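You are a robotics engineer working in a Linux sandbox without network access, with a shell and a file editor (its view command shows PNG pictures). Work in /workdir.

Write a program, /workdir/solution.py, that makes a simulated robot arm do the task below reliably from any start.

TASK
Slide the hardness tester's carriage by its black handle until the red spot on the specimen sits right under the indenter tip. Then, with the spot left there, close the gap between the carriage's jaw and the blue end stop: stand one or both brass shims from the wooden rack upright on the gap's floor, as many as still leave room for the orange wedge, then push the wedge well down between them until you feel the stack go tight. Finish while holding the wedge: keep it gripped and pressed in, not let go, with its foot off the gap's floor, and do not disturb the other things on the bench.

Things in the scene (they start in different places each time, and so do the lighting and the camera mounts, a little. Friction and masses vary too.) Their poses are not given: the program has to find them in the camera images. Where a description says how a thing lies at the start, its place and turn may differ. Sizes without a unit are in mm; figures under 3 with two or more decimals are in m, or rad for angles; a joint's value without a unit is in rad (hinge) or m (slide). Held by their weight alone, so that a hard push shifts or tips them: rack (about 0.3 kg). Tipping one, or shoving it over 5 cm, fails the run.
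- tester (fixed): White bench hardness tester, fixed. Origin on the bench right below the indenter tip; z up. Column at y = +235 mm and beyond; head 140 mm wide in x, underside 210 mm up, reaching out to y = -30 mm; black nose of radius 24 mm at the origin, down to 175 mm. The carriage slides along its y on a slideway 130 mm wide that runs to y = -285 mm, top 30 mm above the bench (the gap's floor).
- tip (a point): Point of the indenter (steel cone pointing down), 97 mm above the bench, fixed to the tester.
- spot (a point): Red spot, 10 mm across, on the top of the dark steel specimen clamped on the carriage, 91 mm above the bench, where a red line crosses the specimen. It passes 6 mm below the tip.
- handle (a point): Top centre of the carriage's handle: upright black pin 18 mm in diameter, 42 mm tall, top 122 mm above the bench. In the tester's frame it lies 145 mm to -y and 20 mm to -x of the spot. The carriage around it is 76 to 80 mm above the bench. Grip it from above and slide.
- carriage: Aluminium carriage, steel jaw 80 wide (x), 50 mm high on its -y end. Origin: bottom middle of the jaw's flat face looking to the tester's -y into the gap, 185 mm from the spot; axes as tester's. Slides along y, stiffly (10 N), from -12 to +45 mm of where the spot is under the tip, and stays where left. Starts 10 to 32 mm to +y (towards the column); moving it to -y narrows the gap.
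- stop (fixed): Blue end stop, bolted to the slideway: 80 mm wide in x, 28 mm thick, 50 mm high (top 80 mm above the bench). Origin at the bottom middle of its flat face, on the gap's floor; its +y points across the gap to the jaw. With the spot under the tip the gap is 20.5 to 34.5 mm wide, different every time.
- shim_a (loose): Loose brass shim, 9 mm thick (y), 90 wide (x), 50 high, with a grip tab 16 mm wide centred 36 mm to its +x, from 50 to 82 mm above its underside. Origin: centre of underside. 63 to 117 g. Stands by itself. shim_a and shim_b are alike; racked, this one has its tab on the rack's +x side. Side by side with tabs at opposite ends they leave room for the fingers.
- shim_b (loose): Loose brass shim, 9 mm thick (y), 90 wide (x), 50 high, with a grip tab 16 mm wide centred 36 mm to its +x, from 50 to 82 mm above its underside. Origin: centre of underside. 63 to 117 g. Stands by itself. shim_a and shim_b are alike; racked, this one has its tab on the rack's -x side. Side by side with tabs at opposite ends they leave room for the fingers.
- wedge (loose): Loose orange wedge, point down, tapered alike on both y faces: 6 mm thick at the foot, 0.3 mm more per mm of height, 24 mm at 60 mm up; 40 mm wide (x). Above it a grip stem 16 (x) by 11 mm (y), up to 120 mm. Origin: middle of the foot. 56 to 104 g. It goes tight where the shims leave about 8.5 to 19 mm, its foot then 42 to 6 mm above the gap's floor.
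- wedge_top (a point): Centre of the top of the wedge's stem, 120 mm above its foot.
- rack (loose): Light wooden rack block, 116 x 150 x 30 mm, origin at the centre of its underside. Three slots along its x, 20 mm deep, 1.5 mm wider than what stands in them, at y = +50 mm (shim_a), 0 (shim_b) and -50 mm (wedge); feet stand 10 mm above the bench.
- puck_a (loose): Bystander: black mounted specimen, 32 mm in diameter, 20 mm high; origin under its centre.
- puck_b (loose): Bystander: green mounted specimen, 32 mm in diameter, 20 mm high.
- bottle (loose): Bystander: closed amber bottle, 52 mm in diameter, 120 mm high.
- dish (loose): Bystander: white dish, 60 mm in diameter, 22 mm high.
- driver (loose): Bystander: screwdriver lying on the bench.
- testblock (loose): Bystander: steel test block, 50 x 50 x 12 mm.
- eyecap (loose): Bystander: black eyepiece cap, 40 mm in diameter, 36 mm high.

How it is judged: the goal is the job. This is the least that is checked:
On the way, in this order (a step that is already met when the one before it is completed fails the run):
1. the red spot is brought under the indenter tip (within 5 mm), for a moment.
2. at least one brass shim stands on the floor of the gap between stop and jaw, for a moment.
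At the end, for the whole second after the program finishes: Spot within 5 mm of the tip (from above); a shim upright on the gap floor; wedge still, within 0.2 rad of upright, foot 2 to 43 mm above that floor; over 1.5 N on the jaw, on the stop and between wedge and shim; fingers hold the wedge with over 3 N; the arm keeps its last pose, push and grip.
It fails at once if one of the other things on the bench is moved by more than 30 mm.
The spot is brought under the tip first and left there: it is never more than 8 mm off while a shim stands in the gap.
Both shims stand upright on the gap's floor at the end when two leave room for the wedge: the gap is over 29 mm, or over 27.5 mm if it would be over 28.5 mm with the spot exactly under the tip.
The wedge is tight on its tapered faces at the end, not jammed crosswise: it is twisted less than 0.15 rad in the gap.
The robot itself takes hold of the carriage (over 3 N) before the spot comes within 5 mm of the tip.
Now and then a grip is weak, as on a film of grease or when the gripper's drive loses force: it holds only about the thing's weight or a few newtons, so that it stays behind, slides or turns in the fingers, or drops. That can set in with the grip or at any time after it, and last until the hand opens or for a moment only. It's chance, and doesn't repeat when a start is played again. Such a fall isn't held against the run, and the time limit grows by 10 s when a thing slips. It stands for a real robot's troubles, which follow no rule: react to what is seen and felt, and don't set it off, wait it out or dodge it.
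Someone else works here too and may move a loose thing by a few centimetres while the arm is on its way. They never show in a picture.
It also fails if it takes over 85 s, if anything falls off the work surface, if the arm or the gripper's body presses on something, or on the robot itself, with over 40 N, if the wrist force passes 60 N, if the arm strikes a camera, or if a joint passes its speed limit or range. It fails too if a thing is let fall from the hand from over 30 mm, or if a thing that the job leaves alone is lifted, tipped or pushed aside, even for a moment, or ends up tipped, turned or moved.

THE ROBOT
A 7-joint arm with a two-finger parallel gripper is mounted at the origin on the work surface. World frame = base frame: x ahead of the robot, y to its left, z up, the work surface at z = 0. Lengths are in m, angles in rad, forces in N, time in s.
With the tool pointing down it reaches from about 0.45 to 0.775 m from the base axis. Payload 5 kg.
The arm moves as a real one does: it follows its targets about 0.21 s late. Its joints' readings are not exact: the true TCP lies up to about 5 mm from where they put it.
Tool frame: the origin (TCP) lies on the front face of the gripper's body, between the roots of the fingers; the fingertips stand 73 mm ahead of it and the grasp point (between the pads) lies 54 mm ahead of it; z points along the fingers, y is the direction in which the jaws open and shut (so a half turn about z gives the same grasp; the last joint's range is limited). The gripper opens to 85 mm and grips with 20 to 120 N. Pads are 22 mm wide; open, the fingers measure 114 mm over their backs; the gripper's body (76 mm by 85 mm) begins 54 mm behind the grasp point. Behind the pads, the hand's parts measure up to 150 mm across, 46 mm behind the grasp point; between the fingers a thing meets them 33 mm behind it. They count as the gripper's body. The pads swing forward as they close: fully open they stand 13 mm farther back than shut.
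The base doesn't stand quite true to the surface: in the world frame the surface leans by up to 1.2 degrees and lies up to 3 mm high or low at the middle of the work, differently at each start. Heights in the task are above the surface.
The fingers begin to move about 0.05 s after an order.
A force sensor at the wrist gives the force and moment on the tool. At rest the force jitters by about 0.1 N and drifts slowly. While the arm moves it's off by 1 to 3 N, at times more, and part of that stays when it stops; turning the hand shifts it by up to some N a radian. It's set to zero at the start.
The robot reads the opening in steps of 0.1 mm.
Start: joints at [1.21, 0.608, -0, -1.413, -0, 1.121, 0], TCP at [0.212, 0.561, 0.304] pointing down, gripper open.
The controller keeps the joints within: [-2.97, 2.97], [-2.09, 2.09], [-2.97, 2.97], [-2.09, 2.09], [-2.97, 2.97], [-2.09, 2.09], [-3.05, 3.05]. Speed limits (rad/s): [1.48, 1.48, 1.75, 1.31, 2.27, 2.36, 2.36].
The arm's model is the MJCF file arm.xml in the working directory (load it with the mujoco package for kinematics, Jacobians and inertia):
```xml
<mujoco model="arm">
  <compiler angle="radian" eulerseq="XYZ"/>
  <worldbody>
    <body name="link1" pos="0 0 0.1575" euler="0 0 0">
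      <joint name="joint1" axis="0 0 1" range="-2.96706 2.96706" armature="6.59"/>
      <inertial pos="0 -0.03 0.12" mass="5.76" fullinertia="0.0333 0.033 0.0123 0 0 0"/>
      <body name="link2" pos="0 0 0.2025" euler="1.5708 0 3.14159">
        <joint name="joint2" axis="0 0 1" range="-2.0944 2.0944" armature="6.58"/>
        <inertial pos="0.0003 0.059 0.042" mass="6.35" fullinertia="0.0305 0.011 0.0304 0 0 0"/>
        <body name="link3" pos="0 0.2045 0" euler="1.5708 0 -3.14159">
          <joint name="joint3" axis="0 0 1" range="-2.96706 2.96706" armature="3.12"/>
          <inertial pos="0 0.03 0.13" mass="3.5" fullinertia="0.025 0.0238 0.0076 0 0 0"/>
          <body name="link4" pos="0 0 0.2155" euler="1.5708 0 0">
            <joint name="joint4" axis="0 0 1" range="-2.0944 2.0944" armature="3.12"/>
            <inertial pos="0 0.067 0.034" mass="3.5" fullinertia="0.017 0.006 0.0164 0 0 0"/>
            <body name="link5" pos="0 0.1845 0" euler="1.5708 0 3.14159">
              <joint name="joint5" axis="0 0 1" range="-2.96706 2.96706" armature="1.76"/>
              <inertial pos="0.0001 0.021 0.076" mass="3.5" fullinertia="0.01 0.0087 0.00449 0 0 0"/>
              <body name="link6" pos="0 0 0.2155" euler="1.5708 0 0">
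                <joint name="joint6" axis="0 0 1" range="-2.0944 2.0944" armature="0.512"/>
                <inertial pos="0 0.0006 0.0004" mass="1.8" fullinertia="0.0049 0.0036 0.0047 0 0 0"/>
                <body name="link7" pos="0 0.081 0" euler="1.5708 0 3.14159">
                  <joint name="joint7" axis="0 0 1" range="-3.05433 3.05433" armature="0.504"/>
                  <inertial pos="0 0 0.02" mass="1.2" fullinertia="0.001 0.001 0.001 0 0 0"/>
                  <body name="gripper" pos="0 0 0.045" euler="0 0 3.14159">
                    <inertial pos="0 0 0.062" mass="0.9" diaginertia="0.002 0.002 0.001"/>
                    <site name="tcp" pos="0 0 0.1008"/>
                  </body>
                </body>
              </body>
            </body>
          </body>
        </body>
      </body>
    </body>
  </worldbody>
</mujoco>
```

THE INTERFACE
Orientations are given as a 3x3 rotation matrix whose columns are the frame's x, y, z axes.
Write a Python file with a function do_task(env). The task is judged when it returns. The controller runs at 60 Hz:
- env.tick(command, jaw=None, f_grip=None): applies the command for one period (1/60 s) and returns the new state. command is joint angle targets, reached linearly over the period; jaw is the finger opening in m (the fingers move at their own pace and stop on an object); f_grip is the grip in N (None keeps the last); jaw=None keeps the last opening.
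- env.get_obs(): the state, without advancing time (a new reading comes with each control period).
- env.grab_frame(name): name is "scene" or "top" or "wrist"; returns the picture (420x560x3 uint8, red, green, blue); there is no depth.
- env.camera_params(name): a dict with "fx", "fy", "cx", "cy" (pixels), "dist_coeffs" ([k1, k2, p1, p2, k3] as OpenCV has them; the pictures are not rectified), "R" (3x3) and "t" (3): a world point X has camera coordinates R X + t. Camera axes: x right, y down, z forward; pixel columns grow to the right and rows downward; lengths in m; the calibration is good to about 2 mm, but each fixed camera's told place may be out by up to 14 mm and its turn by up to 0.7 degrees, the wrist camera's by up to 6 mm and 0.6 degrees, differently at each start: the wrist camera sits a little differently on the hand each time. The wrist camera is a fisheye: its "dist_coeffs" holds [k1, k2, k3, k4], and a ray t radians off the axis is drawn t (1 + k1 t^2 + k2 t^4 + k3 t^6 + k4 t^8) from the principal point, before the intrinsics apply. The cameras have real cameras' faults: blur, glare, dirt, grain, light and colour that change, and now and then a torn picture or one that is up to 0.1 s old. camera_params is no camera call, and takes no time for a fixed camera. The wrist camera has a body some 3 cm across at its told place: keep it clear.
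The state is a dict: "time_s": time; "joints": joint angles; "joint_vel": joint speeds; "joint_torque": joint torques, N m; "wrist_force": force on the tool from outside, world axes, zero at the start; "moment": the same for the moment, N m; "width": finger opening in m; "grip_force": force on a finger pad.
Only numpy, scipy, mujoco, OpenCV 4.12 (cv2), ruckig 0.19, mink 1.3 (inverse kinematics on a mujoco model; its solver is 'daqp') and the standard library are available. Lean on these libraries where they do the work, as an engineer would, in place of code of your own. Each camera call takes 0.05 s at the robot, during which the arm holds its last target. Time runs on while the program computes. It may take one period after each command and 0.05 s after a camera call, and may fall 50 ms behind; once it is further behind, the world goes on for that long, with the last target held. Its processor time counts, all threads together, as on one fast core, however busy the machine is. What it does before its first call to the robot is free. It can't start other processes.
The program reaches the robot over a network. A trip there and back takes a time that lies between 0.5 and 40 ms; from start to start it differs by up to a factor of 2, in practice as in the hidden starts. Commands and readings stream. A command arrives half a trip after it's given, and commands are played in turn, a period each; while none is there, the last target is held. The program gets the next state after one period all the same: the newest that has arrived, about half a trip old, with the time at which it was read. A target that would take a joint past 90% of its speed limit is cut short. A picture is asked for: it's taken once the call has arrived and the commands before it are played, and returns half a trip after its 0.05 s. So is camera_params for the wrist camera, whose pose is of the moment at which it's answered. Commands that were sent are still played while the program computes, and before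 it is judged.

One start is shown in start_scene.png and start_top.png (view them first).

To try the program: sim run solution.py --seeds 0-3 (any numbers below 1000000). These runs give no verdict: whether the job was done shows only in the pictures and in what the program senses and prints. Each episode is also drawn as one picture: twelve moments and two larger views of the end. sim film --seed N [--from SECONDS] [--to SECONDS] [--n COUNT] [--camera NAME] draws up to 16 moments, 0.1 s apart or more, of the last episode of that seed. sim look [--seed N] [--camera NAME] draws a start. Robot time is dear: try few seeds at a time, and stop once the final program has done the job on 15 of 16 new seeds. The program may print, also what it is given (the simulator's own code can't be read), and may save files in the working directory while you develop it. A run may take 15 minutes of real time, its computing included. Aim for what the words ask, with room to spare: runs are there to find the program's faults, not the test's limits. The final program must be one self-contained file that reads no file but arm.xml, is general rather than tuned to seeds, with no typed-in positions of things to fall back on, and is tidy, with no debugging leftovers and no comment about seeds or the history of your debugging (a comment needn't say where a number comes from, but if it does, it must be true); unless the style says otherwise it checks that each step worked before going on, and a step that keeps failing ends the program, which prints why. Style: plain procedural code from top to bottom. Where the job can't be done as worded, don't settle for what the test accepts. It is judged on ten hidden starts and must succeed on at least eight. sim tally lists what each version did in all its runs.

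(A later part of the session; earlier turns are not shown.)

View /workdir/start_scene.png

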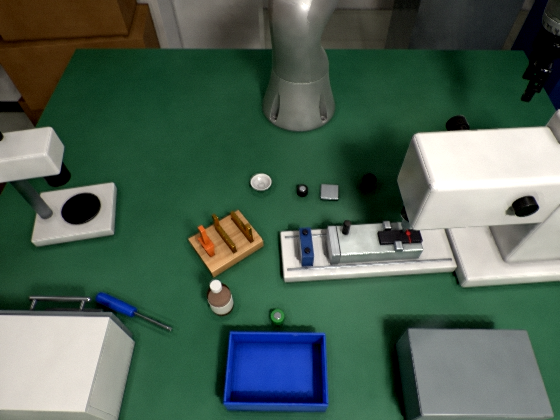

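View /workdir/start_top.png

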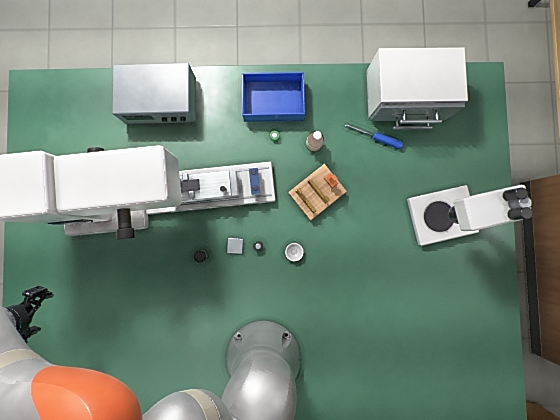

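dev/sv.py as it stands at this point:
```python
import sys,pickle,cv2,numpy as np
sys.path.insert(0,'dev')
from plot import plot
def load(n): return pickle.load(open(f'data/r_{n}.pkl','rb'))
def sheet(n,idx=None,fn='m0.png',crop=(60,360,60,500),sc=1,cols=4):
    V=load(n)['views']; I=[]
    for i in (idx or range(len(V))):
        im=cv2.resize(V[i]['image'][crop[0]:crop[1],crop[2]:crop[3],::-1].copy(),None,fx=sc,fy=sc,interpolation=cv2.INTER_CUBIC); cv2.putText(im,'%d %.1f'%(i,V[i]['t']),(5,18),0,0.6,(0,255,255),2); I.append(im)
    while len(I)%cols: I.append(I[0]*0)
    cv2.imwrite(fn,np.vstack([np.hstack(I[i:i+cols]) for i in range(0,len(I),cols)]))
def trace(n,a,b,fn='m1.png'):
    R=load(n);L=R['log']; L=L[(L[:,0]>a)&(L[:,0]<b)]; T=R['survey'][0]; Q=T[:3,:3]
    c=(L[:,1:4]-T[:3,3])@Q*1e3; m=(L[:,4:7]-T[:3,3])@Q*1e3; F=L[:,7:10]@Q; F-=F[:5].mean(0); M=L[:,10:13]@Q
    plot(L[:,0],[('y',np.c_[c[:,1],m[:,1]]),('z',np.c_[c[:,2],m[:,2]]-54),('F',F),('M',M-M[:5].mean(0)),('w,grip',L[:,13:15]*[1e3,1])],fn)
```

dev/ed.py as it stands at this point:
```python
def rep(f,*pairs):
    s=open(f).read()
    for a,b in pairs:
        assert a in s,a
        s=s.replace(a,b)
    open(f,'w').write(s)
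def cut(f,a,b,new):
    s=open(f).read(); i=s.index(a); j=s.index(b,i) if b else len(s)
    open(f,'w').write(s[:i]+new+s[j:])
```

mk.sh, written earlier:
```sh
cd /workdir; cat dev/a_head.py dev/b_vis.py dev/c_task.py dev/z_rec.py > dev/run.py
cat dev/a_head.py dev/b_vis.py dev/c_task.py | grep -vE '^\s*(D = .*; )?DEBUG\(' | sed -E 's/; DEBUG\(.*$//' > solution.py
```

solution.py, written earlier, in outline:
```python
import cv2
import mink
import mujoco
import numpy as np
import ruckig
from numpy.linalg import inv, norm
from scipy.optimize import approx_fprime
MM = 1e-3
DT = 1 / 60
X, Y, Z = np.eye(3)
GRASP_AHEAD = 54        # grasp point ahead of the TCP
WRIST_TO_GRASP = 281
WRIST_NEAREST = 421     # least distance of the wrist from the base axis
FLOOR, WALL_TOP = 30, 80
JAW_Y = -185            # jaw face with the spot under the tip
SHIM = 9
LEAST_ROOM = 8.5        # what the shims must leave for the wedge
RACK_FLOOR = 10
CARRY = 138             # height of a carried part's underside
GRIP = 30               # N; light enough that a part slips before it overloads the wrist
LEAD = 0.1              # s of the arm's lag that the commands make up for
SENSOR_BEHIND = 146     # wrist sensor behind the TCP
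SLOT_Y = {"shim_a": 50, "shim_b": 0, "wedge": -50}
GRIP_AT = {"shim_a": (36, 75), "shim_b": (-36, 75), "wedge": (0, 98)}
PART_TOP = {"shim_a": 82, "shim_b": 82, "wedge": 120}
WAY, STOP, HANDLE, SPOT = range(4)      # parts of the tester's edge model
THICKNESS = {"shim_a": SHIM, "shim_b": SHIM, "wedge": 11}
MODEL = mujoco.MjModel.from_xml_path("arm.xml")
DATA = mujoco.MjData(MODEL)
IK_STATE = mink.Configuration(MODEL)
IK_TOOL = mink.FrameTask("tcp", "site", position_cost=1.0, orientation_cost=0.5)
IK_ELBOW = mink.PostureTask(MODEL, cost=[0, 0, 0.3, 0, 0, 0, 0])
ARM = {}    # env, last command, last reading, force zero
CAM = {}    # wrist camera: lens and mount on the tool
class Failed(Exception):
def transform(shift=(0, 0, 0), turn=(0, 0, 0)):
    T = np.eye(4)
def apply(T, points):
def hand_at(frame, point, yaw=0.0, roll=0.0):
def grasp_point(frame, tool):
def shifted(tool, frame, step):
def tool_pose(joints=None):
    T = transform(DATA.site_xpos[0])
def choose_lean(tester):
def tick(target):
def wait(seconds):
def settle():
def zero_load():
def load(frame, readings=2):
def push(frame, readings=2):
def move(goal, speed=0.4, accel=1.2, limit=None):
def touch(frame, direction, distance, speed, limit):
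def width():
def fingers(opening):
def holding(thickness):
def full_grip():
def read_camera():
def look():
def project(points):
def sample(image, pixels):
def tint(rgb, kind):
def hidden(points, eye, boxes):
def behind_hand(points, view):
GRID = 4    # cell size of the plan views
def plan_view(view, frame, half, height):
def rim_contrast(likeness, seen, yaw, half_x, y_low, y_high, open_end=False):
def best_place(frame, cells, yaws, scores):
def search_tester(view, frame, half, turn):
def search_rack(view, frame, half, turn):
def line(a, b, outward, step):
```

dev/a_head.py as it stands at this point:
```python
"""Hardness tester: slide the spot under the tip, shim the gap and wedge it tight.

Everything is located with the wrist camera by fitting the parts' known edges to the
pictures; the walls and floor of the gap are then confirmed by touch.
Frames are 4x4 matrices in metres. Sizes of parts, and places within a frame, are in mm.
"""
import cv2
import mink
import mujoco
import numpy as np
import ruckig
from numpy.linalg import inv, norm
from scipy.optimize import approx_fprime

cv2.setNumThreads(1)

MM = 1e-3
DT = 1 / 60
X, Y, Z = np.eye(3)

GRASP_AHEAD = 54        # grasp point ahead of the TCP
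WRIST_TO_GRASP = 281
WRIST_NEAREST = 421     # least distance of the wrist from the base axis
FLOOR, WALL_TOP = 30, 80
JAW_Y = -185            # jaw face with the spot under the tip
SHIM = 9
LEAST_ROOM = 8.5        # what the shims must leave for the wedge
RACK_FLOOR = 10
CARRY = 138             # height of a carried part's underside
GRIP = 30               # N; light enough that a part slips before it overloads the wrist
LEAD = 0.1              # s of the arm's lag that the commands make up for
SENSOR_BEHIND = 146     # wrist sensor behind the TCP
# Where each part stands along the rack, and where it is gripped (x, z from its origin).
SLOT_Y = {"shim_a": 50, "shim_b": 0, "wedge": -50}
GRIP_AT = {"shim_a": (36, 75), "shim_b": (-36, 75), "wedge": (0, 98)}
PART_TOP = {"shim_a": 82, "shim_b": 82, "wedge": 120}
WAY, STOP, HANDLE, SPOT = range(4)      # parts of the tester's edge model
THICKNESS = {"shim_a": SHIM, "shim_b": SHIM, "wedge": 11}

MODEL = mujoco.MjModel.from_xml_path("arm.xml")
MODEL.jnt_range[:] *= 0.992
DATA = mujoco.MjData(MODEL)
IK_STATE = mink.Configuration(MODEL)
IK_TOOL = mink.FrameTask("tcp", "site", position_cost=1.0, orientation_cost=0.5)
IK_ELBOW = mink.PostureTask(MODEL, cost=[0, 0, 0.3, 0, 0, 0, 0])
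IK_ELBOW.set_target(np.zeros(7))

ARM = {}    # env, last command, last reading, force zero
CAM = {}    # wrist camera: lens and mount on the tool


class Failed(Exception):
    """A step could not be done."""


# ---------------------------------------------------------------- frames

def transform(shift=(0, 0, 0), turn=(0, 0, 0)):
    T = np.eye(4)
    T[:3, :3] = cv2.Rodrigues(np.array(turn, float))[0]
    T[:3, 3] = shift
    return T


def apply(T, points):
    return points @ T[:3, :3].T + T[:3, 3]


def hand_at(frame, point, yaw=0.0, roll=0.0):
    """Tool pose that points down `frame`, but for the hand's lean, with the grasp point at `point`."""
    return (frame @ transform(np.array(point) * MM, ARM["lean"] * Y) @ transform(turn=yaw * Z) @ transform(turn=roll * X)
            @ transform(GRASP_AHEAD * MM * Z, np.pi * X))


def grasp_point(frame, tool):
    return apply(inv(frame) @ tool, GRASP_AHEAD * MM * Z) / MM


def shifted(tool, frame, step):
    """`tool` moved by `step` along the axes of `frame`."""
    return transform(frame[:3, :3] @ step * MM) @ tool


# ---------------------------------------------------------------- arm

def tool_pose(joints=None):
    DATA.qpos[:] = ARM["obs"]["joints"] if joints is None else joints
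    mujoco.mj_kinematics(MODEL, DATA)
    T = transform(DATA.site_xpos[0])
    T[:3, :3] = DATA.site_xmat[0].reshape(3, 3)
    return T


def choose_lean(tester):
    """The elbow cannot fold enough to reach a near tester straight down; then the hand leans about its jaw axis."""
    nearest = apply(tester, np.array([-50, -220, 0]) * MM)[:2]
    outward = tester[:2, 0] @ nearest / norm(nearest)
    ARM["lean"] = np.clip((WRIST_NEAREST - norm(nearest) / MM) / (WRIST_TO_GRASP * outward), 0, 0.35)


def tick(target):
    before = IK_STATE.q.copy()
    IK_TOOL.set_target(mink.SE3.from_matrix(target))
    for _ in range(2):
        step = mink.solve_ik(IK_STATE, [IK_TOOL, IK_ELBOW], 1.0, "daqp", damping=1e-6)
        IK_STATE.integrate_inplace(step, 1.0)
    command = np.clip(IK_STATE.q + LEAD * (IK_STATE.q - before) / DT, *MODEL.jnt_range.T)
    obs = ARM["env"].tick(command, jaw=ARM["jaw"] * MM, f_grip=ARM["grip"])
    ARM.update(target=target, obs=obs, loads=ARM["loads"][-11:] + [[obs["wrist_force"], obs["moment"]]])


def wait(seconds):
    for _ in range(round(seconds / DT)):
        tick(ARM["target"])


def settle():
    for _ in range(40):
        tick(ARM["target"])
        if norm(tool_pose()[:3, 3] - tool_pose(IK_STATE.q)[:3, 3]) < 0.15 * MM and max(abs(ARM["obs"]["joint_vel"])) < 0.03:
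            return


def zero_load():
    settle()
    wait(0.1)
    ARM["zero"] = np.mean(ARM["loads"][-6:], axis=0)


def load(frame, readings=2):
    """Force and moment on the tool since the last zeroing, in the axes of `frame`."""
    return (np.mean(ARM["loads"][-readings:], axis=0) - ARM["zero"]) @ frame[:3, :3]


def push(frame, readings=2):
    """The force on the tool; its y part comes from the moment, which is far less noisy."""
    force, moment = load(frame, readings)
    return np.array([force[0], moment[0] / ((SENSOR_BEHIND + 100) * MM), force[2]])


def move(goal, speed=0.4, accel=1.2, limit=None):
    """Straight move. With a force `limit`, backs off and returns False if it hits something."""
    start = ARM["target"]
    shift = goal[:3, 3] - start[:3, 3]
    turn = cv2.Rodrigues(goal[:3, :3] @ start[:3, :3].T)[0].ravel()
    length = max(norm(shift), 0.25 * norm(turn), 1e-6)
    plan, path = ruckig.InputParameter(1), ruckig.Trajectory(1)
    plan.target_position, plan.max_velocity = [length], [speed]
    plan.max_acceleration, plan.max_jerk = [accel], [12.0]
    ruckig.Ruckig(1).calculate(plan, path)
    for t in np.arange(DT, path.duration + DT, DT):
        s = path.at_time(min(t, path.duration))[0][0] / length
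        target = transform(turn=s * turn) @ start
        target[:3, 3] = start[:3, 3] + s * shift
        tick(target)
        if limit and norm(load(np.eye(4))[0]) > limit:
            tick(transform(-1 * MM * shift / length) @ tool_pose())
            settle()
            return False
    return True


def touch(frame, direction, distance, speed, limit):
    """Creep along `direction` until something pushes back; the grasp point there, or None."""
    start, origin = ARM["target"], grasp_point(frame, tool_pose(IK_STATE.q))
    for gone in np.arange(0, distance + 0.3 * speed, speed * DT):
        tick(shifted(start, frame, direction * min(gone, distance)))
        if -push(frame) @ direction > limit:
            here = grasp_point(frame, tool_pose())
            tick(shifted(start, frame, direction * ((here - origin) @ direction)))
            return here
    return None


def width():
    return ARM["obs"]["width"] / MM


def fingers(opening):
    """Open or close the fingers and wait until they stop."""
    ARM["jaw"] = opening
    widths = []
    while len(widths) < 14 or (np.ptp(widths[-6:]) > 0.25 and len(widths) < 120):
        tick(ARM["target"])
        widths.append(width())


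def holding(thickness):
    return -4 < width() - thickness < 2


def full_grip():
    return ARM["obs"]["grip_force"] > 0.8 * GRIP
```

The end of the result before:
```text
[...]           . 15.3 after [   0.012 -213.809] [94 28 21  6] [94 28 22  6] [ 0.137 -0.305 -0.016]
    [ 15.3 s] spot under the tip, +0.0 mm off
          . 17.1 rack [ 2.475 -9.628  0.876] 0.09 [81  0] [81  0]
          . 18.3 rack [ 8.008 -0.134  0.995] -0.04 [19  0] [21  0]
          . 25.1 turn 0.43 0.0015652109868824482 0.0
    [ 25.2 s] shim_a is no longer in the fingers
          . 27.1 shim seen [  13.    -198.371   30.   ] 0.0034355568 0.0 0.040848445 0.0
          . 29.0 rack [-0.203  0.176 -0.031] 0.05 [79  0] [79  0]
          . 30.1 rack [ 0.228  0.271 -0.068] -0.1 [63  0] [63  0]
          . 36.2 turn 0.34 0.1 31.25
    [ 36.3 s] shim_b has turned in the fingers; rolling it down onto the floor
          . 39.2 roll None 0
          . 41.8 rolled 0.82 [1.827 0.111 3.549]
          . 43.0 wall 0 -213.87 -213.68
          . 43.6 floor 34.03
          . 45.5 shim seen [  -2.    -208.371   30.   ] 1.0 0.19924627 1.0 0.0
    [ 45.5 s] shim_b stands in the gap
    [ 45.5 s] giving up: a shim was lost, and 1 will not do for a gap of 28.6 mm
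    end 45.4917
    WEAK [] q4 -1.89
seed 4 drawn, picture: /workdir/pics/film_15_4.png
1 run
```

```bash
cd /workdir; sim film --seed 4 --from 19 --to 25 --n 12 --camera wrist; python - <<'E'
import sys; sys.path.insert(0,'dev')
from sv import *
trace('66857',18.5,25.5); trace('66857',36,44.5,'m2.png')
E
```

View /workdir/m1.png

View /workdir/m2.png

```text
picture: /workdir/pics/part_0_4.png
```

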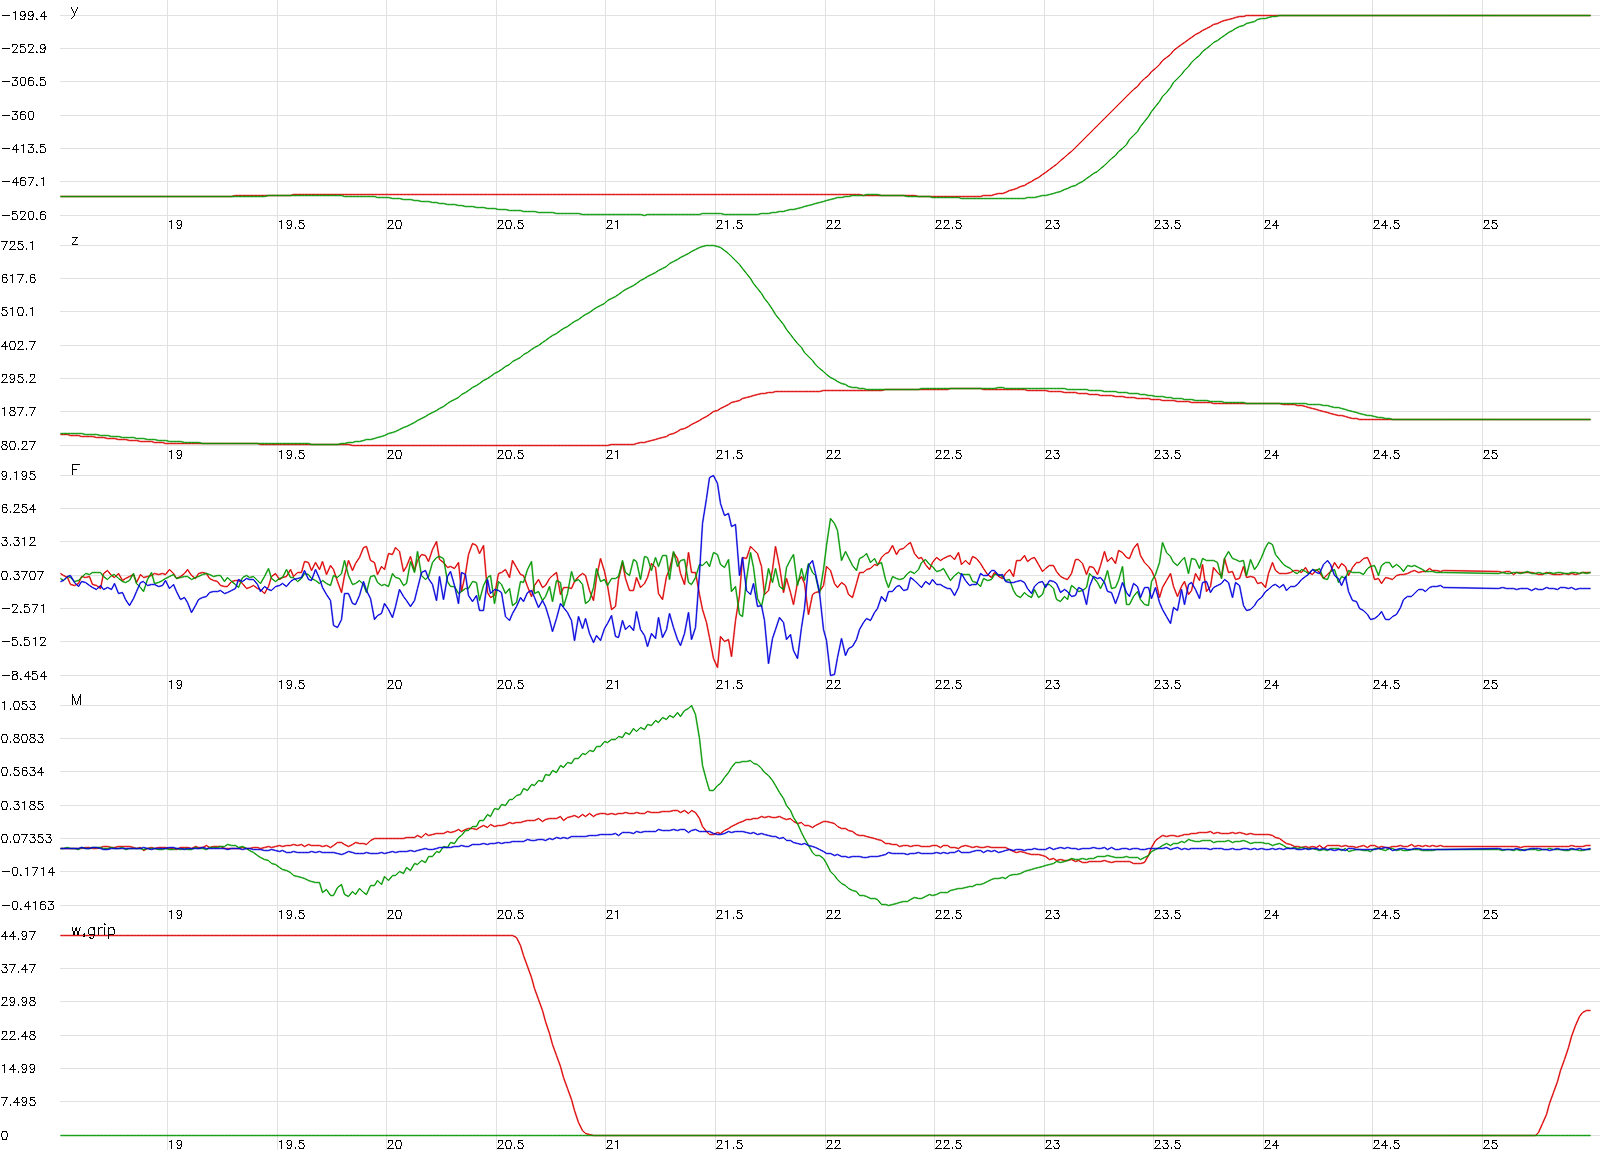

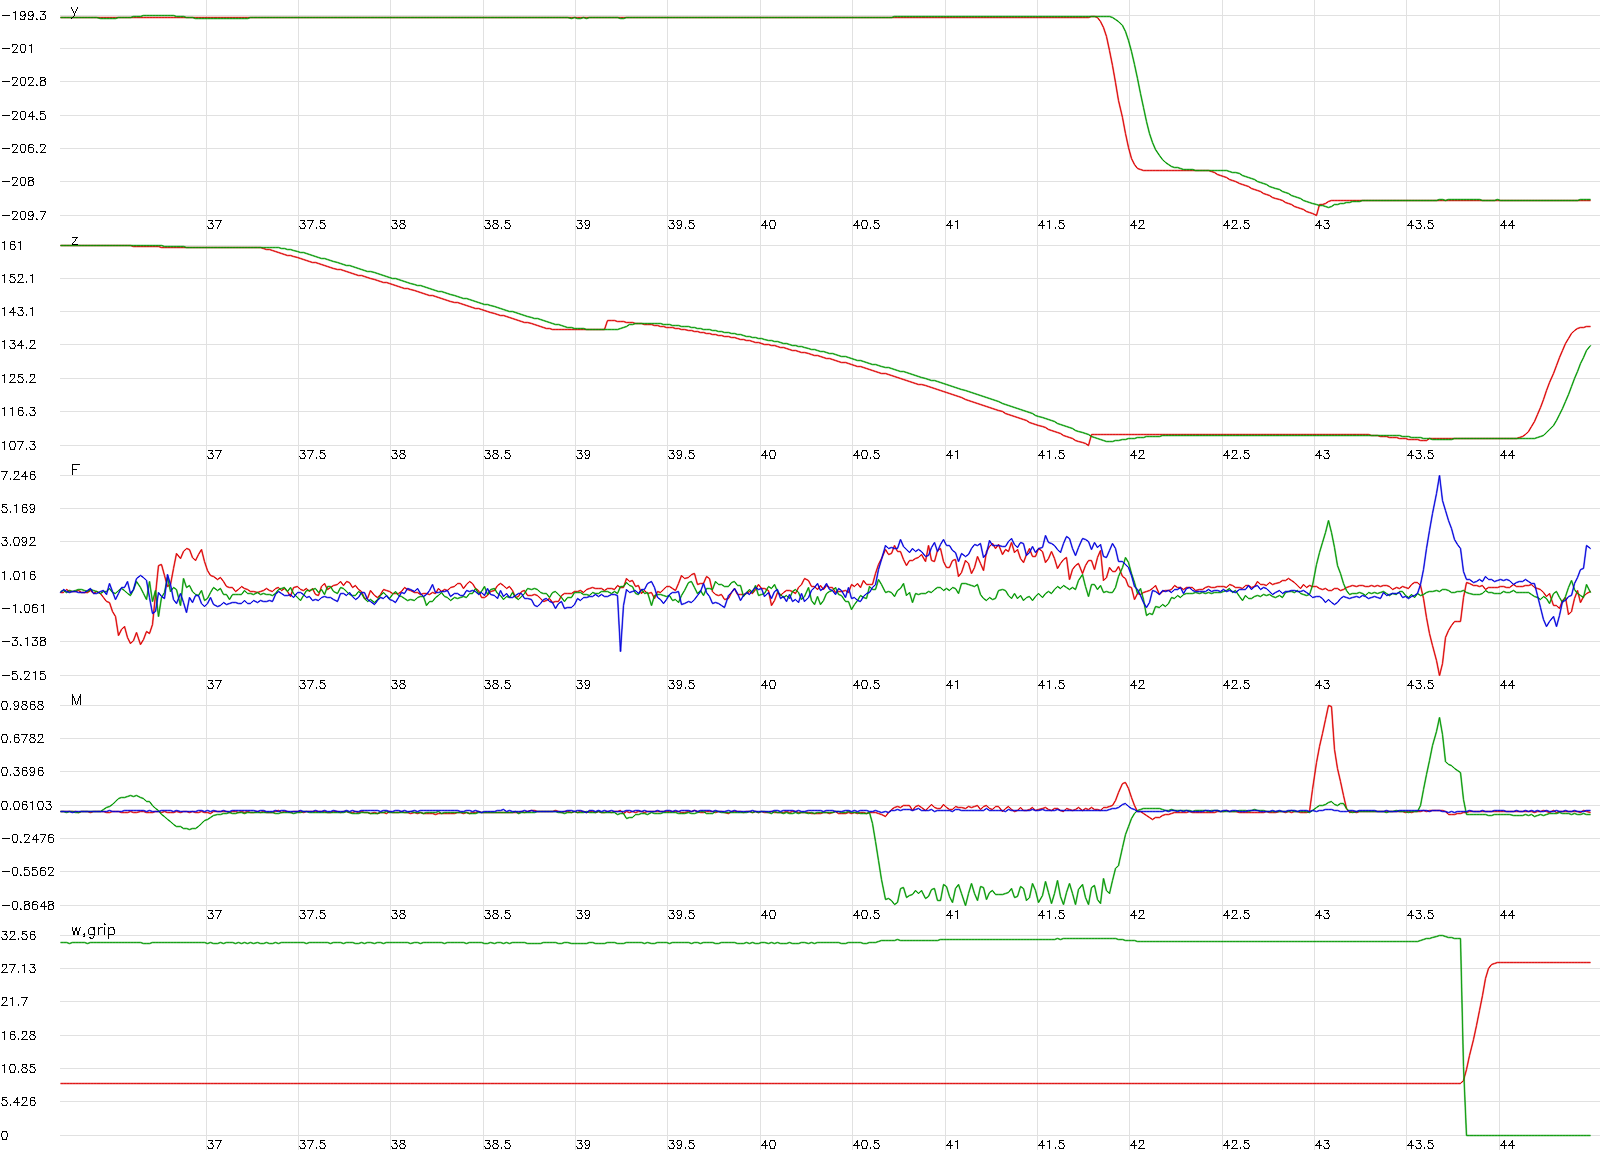

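```bash
cd /workdir; python - <<'E'
import sys; sys.path.insert(0,'dev')
from ed import *
rep('dev/a_head.py',('MODEL.jnt_range[:] *= 0.992\n','MODEL.jnt_range[:] *= 0.992\nMODEL.jnt_range[3, 1] = -0.35       # never stretch the elbow straight\n'),
('orientation_cost=0.5)','orientation_cost=0.5, lm_damping=1.0)'),
('IK_ELBOW.set_target(np.zeros(7))','IK_ELBOW.set_target(np.zeros(7))\nIK_LIMITS = [mink.ConfigurationLimit(MODEL)]'),
('damping=1e-6)','damping=1e-5, limits=IK_LIMITS)'))
E
sh dev/mk.sh; python - <<'E'
from solution import *
q0=np.array([0,.8,0,-1.3,0,1.04,0]); IK_STATE.update(q0); Q=[]
class E:
    def tick(s,q,**k): Q.append(q); return dict(joints=q,wrist_force=np.zeros(3),moment=np.zeros(3),joint_vel=np.zeros(7))
ARM.update(env=E(),lean=0,jaw=1,grip=1,loads=[]); ARM['target']=tool_pose(q0)
for p in((900,0,100),(500,0,100),(330,0,100),(500,-200,200)):
    move(hand_at(np.eye(4),p)); wait(.3); print(grasp_point(np.eye(4),tool_pose()).round(2),abs(np.diff(Q,axis=0)).max(0).round(3)*60); Q.clear()
E
time sim run dev/run.py --seeds 7-14 > out1.txt; cat out1.txt | grep -v ' view \| rack \['
```

```text
[826.81   0.    98.37] [ 0.   11.16  0.    3.84  0.   13.62  0.  ]
[500.  -0. 100.] [ 0.   15.54  0.   31.8   0.   17.94  0.  ]
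[397.61  -0.   104.31] [0.   1.98 0.   1.26 0.   3.9  0.  ]
[ 500. -200.  200.] [0.78 2.7  0.   6.12 0.   4.74 0.78]
seed 7: ran (43.77 s, 0.17 s of it while the program computed)
  peaks (forces smoothed over 0.04 s; joint_speed as a share of its limit): {'wrist_N': 13.05, 'joint_speed': 0.89}
  printed:
    id ab037
          .  9.7 tester lean 0.0 [0.516 0.271 0.006] [-0.006 -0.014  1.   ] [  26.797 -207.88 ] [209 131  41   0] [209 133  52   0] [ 2.058  0.044 -2.093]
          . 11.9 handle 16.94 [[-0.69   1.064  3.609] [ 0.241  0.216  0.005]] 29.14
          . 13.3 slid [[-2.779  9.985  2.272] [ 2.035  0.561  0.004]] 29.29 16.94
          . 15.2 after [   0.197 -207.835] [69 23 20  6] [69 23 22  6] [ 0.005 -0.24  -0.009]
    [ 15.2 s] spot under the tip, +0.2 mm off
          . 19.4 shim_a 8.32 [ 0.238 -0.074  1.594] 31.54
          . 23.0 turn -0.01000000000000005 0.08528910282378395 31.16
          . 25.5 wall 0 -207.88 -207.72
          . 26.6 floor 30.58
          . 28.6 shim seen [  -2.   -202.88   30.  ] 1.0 0.0 1.0 0.0
    [ 28.6 s] shim_a stands in the gap
    [ 28.6 s] gap 22.8 mm, 1 shim(s)
          . 33.1 wedge 10.66 [-0.086  0.16   1.123] 31.87
          . 37.0 hover slid 2.0 expect 23.95 10.66
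          . 42.4 wedge 21.7 slid 1.5 dy -0.09 [-1.609 -0.972 14.075] 33.44
    [ 42.4 s] wedge tight under 14 N, foot 22 mm above the floor
    end 42.4333
    WEAK [] q4 -1.931
seed 8: ran (56.78 s, 0.23 s of it while the program computed)
  peaks (forces smoothed over 0.04 s; joint_speed as a share of its limit): {'wrist_N': 18.85, 'joint_speed': 0.89}
  printed:
    id 85af6
          .  9.6 tester lean 0.0 [ 0.492  0.243 -0.001] [0.018 0.    1.   ] [  13.034 -213.404] [226 137  54   7] [227 138  58   8] [ 1.583 -0.812 -2.554]
          . 11.8 handle 16.94 [[-1.178 -1.358  4.079] [-0.351  0.23   0.002]] 29.14
          . 12.8 slid [[-2.049  9.968  4.783] [ 1.953  0.415 -0.01 ]] 29.4 16.94
          . 14.6 after [   0.161 -213.385] [68 23 22  6] [69 23 22  6] [-0.022 -0.308  0.011]
    [ 14.6 s] spot under the tip, +0.2 mm off
          . 19.1 shim_a 8.32 [-0.038  0.25   1.618] 31.72
          . 23.1 turn -5.551115123125783e-17 0.1 31.38
          . 25.6 wall 0 -213.4 -213.48
          . 26.5 floor 31.12
          . 28.5 shim seen [   0.    -208.404   30.   ] 1.0 0.09305977 1.0 0.0
    [ 28.5 s] shim_a stands in the gap
          . 33.0 shim_b 8.32 [-1.043  0.822  3.359] 31.8
          . 36.9 turn -5.551115123125783e-17 0.09274015187596281 31.16
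          . 39.3 wall 1 -184.84 -184.98
          . 40.2 floor 31.21
          . 42.0 shim seen [  -1.    -190.375   30.   ] 1.0 0.39059278 1.0 0.0
    [ 42.0 s] shim_b stands in the gap
    [ 42.0 s] gap 28.3 mm, 2 shim(s)
          . 46.8 wedge 10.66 [-0.215  0.916  1.341] 31.71
          . 50.8 hover slid 0.0 expect 35.7 10.66
          . 55.5 wedge 35.0 slid 0.0 dy -0.03 [-1.948 -0.389 15.221] 33.53
    [ 55.5 s] wedge tight under 15 N, foot 35 mm above the floor
    end 55.45
    WEAK [] q4 -1.955
seed 9: ran (48.07 s, 0.19 s of it while the program computed)
  peaks (forces smoothed over 0.04 s; joint_speed as a share of its limit): {'wrist_N': 17.16, 'joint_speed': 0.89}
  printed:
    id 973c8
          .  9.9 tester lean 0.0 [ 0.516  0.318 -0.005] [0.019 0.007 1.   ] [  10.493 -206.802] [172 119  42   0] [226 120  58   9] [-2.288 -1.117 -1.418]
          . 12.1 handle 16.94 [[-1.444  1.226  2.882] [ 0.185  0.2    0.01 ]] 29.15
          . 13.0 slid [[-1.709  9.863  2.005] [ 1.977  0.301 -0.004]] 29.26 16.94
          . 14.9 after [   0.111 -206.811] [62 23 22  4] [69 23 22  6] [ 0.009 -0.267 -0.027]
    [ 14.9 s] spot under the tip, +0.1 mm off
          . 19.4 shim_a 8.32 [-0.003  0.303  1.73 ] 31.84
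          . 23.3 turn -5.551115123125783e-17 0.028787826653569937 31.45
          . 25.8 wall 0 -206.8 -206.68
          . 26.8 floor 30.95
          . 28.9 shim seen [  -1.    -202.302   30.   ] 1.0 0.0 1.0 0.0
    [ 28.9 s] shim_a stands in the gap
    [ 28.9 s] gap 21.7 mm, 1 shim(s)
          . 33.6 wedge 10.66 [-0.207  0.103  1.42 ] 31.77
          . 37.7 hover slid 15.0 expect 27.7 10.66
          . 43.5 wedge 16.6 slid 16.0 dy -0.01 [ 0.16  -0.012 -0.061] 31.43
    [ 43.5 s] the wedge is not pressed in firmly; gripping it again
          . 46.7 wedge -23.2 slid 39.0 dy -0.06 [-2.717 -0.846 16.796] 33.98
    [ 46.7 s] giving up: the wedge stopped with its foot -23 mm above the floor
    end 46.725
    WEAK [] q4 -1.902
seed 10: ran (57.18 s, 0.07 s of it while the program computed)
  peaks (forces smoothed over 0.04 s; joint_speed as a share of its limit): {'wrist_N': 19.19, 'joint_speed': 0.89}
  printed:
    id 7aee8
          .  9.6 tester lean 0.0 [0.535 0.225 0.002] [ 0.024 -0.008  1.   ] [  18.883 -217.849] [231 135  54   2] [231 138  57   3] [ 2.767 -1.946 -6.817]
          . 11.8 handle 16.94 [[-0.725  1.596  3.993] [ 0.298  0.24   0.028]] 29.16
          . 12.9 slid [[-1.821 10.072  3.365] [ 2.01   0.432  0.006]] 29.25 16.94
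          . 14.8 after [  -0.342 -217.816] [69 23 19  6] [69 23 22  6] [-0.048 -0.225  0.1  ]
    [ 14.8 s] spot under the tip, -0.3 mm off
          . 19.1 shim_a 8.32 [ 0.232 -0.015  1.748] 31.76
          . 22.8 turn 0.009999999999999953 0.1 31.52
          . 25.4 wall 0 -217.85 -217.69
          . 26.3 floor 30.84
          . 28.4 shim seen [  -1.    -212.849   30.   ] 1.0 0.087944865 1.0 0.0
    [ 28.4 s] shim_a stands in the gap
          . 32.6 shim_b 8.32 [-0.769  0.588  2.691] 31.72
          . 36.4 turn -0.01000000000000005 0.09336192073533311 31.26
          . 39.1 wall 1 -185.34 -184.78
          . 40.0 floor 31.17
          . 41.9 shim seen [   0.    -190.088   30.   ] 1.0 0.4492996 1.0 0.0
    [ 41.9 s] shim_b stands in the gap
    [ 41.9 s] gap 32.7 mm, 2 shim(s)
          . 46.5 wedge 10.66 [-0.094  0.444  1.197] 31.65
          . 50.4 hover slid 1.0 expect 20.98 10.66
          . 55.8 wedge 19.5 slid 1.0 dy -0.05 [-2.607 -0.376 15.938] 33.48
    [ 55.8 s] wedge tight under 16 N, foot 19 mm above the floor
    end 55.8417
    WEAK [] q4 -1.872
seed 11: ran (43.94 s, 0.17 s of it while the program computed)
  peaks (forces smoothed over 0.04 s; joint_speed as a share of its limit): {'wrist_N': 13.83, 'joint_speed': 0.89}
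  printed:
    id e9901
          .  9.5 tester lean 0.0 [ 0.498  0.149 -0.004] [0.005 0.006 1.   ] [  30.442 -206.091] [226 115  45   0] [226 115  48   0] [-1.609 -2.788 -6.57 ]
          . 11.8 handle 16.94 [[-1.255  1.899  4.938] [ 0.39   0.269  0.009]] 29.15
          . 13.3 slid [[-2.827 10.34   5.121] [ 2.051  0.57   0.011]] 29.29 16.94
          . 15.2 after [  -0.153 -206.054] [69 23 21  6] [69 23 22  6] [-0.001 -0.248 -0.025]
    [ 15.2 s] spot under the tip, -0.2 mm off
          . 19.5 shim_a 8.32 [-0.066 -0.296  1.586] 31.76
          . 23.3 turn -5.551115123125783e-17 0.1 31.39
          . 25.8 wall 0 -206.09 -206.24
          . 26.8 floor 30.56
          . 28.8 shim seen [   2.    -201.591   30.   ] 1.0 0.0067185257 1.0 0.0
    [ 28.8 s] shim_a stands in the gap
    [ 28.8 s] gap 21.0 mm, 1 shim(s)
          . 33.5 wedge 10.66 [-0.001  0.364  1.177] 31.66
          . 37.5 hover slid 0.0 expect 30.05 10.66
          . 42.6 wedge 27.8 slid 0.0 dy -0.02 [-1.489  0.012 14.84 ] 33.35
    [ 42.6 s] wedge tight under 15 N, foot 28 mm above the floor
    end 42.6167
    WEAK [] q4 -1.988
seed 12: ran (59.79 s, 0.08 s of it while the program computed)
  peaks (forces smoothed over 0.04 s; joint_speed as a share of its limit): {'wrist_N': 15.7, 'joint_speed': 0.89}
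  printed:
    id e82a3
          .  9.6 tester lean 0.0 [ 0.562  0.291 -0.003] [-0.006  0.008  1.   ] [  30.534 -215.466] [212 126  42   0] [212 128  51   0] [-0.422  1.047  1.057]
          . 11.7 handle 17.08 [[-1.094 -0.841  3.839] [-0.273  0.186  0.002]] 29.15
          . 13.2 slid [[-3.783 10.44   4.132] [ 1.896  0.702  0.013]] 29.58 16.94
          . 15.0 after [   0.342 -215.477] [94 28 21  6] [94 28 22  6] [ 0.123 -0.38   0.044]
    [ 15.0 s] spot under the tip, +0.3 mm off
          . 19.5 shim_a 8.32 [0.319 0.237 1.177] 31.67
          . 23.5 turn 0.009999999999999953 0.1 31.38
          . 26.0 wall 0 -215.47 -215.45
          . 27.0 floor 30.89
          . 29.0 shim seen [  -1.    -210.466   30.   ] 1.0 0.1384551 1.0 0.0
    [ 29.0 s] shim_a stands in the gap
          . 33.4 shim_b 8.32 [-0.217  0.319  2.01 ] 31.73
    [ 34.2 s] the grip on shim_b is weak; gripping it again
          . 35.3 shim_b 8.32 [-0.102  0.036  1.795] 31.59
          . 39.3 turn -5.551115123125783e-17 0.0984334892903765 31.1
          . 41.8 wall 1 -184.66 -184.88
          . 42.6 floor 31.28
          . 44.5 shim seen [   2.    -190.851   30.   ] 1.0 0.42821094 1.0 0.0
    [ 44.5 s] shim_b stands in the gap
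    [ 44.5 s] gap 30.4 mm, 2 shim(s)
          . 49.2 wedge 10.66 [-0.242  0.078  0.967] 31.73
          . 53.3 hover slid 1.5 expect 28.78 10.66
          . 58.5 wedge 26.6 slid 1.5 dy -0.09 [-2.26  -0.856 14.158] 33.4
    [ 58.5 s] wedge tight under 14 N, foot 27 mm above the floor
    end 58.4667
    WEAK [(np.float64(33.6), np.float64(34.2), 3.7)] q4 -1.793
seed 13: ran (43.26 s, 0.17 s of it while the program computed)
  peaks (forces smoothed over 0.04 s; joint_speed as a share of its limit): {'wrist_N': 14.71, 'joint_speed': 0.89}
  printed:
    id d0afc
          .  9.7 tester lean 0.0 [ 0.491  0.328 -0.   ] [0.018 0.    1.   ] [  29.559 -206.565] [221 114  40   0] [229 115  49   0] [-3.267 -0.844 -0.516]
          . 11.9 handle 16.94 [[-1.208  1.265  3.35 ] [ 0.259  0.212 -0.   ]] 29.16
          . 13.3 slid [[-2.248 10.086 -2.448] [ 2.08   0.413 -0.006]] 29.29 16.94
          . 15.2 after [   0.288 -206.571] [66 23 17  6] [69 23 22  6] [ 0.095 -0.331  0.028]
    [ 15.2 s] spot under the tip, +0.3 mm off
          . 19.5 shim_a 8.32 [0.018 0.43  1.704] 31.58
          . 23.2 turn -5.551115123125783e-17 0.1 31.23
          . 25.7 wall 0 -206.56 -206.42
          . 26.5 floor 31.37
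          . 28.5 shim seen [   0.    -201.065   30.   ] 1.0 0.27245617 1.0 0.0
    [ 28.5 s] shim_a stands in the gap
    [ 28.5 s] gap 21.6 mm, 1 shim(s)
          . 33.0 wedge 10.66 [-0.389  0.686  1.143] 31.69
          . 36.9 hover slid 2.0 expect 27.98 10.66
          . 41.9 wedge 26.5 slid 2.0 dy -0.2 [-1.631 -1.523 15.002] 33.47
    [ 41.9 s] wedge tight under 15 N, foot 26 mm above the floor
    end 41.9333
    WEAK [] q4 -1.961
seed 14: ran (45.31 s, 0.18 s of it while the program computed)
  peaks (forces smoothed over 0.04 s; joint_speed as a share of its limit): {'wrist_N': 14.04, 'joint_speed': 0.89}
  printed:
    id 81fa1
          .  9.6 tester lean 0.0 [ 0.497  0.199 -0.002] [-0.005  0.003  1.   ] [  20.297 -211.504] [204 132  37   2] [205 133  53   3] [-1.726 -2.542 -2.944]
          . 11.7 handle 16.94 [[-1.13   2.066  4.627] [ 0.265  0.262 -0.005]] 29.13
          . 12.9 slid [[-2.468 10.467  8.922] [ 1.973  0.55  -0.008]] 29.7 16.94
          . 14.7 after [  -0.189 -211.466] [69 23 11  6] [69 23 22  6] [-0.01  -0.183 -0.008]
    [ 14.7 s] spot under the tip, -0.2 mm off
          . 19.0 shim_a 8.32 [ 0.085 -0.454  1.335] 31.57
          . 22.6 turn -0.01000000000000005 0.1 31.24
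          . 25.1 wall 1 -185.19 -185.07
          . 26.5 wall 0 -211.5 -211.43
          . 27.5 floor 30.46
          . 29.5 shim seen [   0.    -206.004   30.   ] 1.0 0.16348936 1.0 0.0
    [ 29.5 s] shim_a stands in the gap
    [ 29.5 s] gap 26.2 mm, 1 shim(s)
          . 34.0 wedge 10.66 [-0.193 -0.183  0.881] 31.85
          . 37.9 hover slid 1.5 expect 12.8 10.66
          . 44.0 wedge 9.3 slid 1.5 dy -0.0 [-2.135  0.411 14.023] 33.64
    [ 44.0 s] wedge tight under 14 N, foot 9 mm above the floor
    end 43.9833
    WEAK [] q4 -1.882
seed 7 drawn, picture: /workdir/pics/film_23_7.png
seed 8 drawn, picture: /workdir/pics/film_23_8.png
seed 9 drawn, picture: /workdir/pics/film_23_9.png
seed 10 drawn, picture: /workdir/pics/film_23_10.png
seed 11 drawn, picture: /workdir/pics/film_23_11.png
seed 12 drawn, picture: /workdir/pics/film_23_12.png
seed 13 drawn, picture: /workdir/pics/film_23_13.png
seed 14 drawn, picture: /workdir/pics/film_23_14.png
8 run

real	6m39.385s
user	0m0.044s
sys	0m0.021s
```

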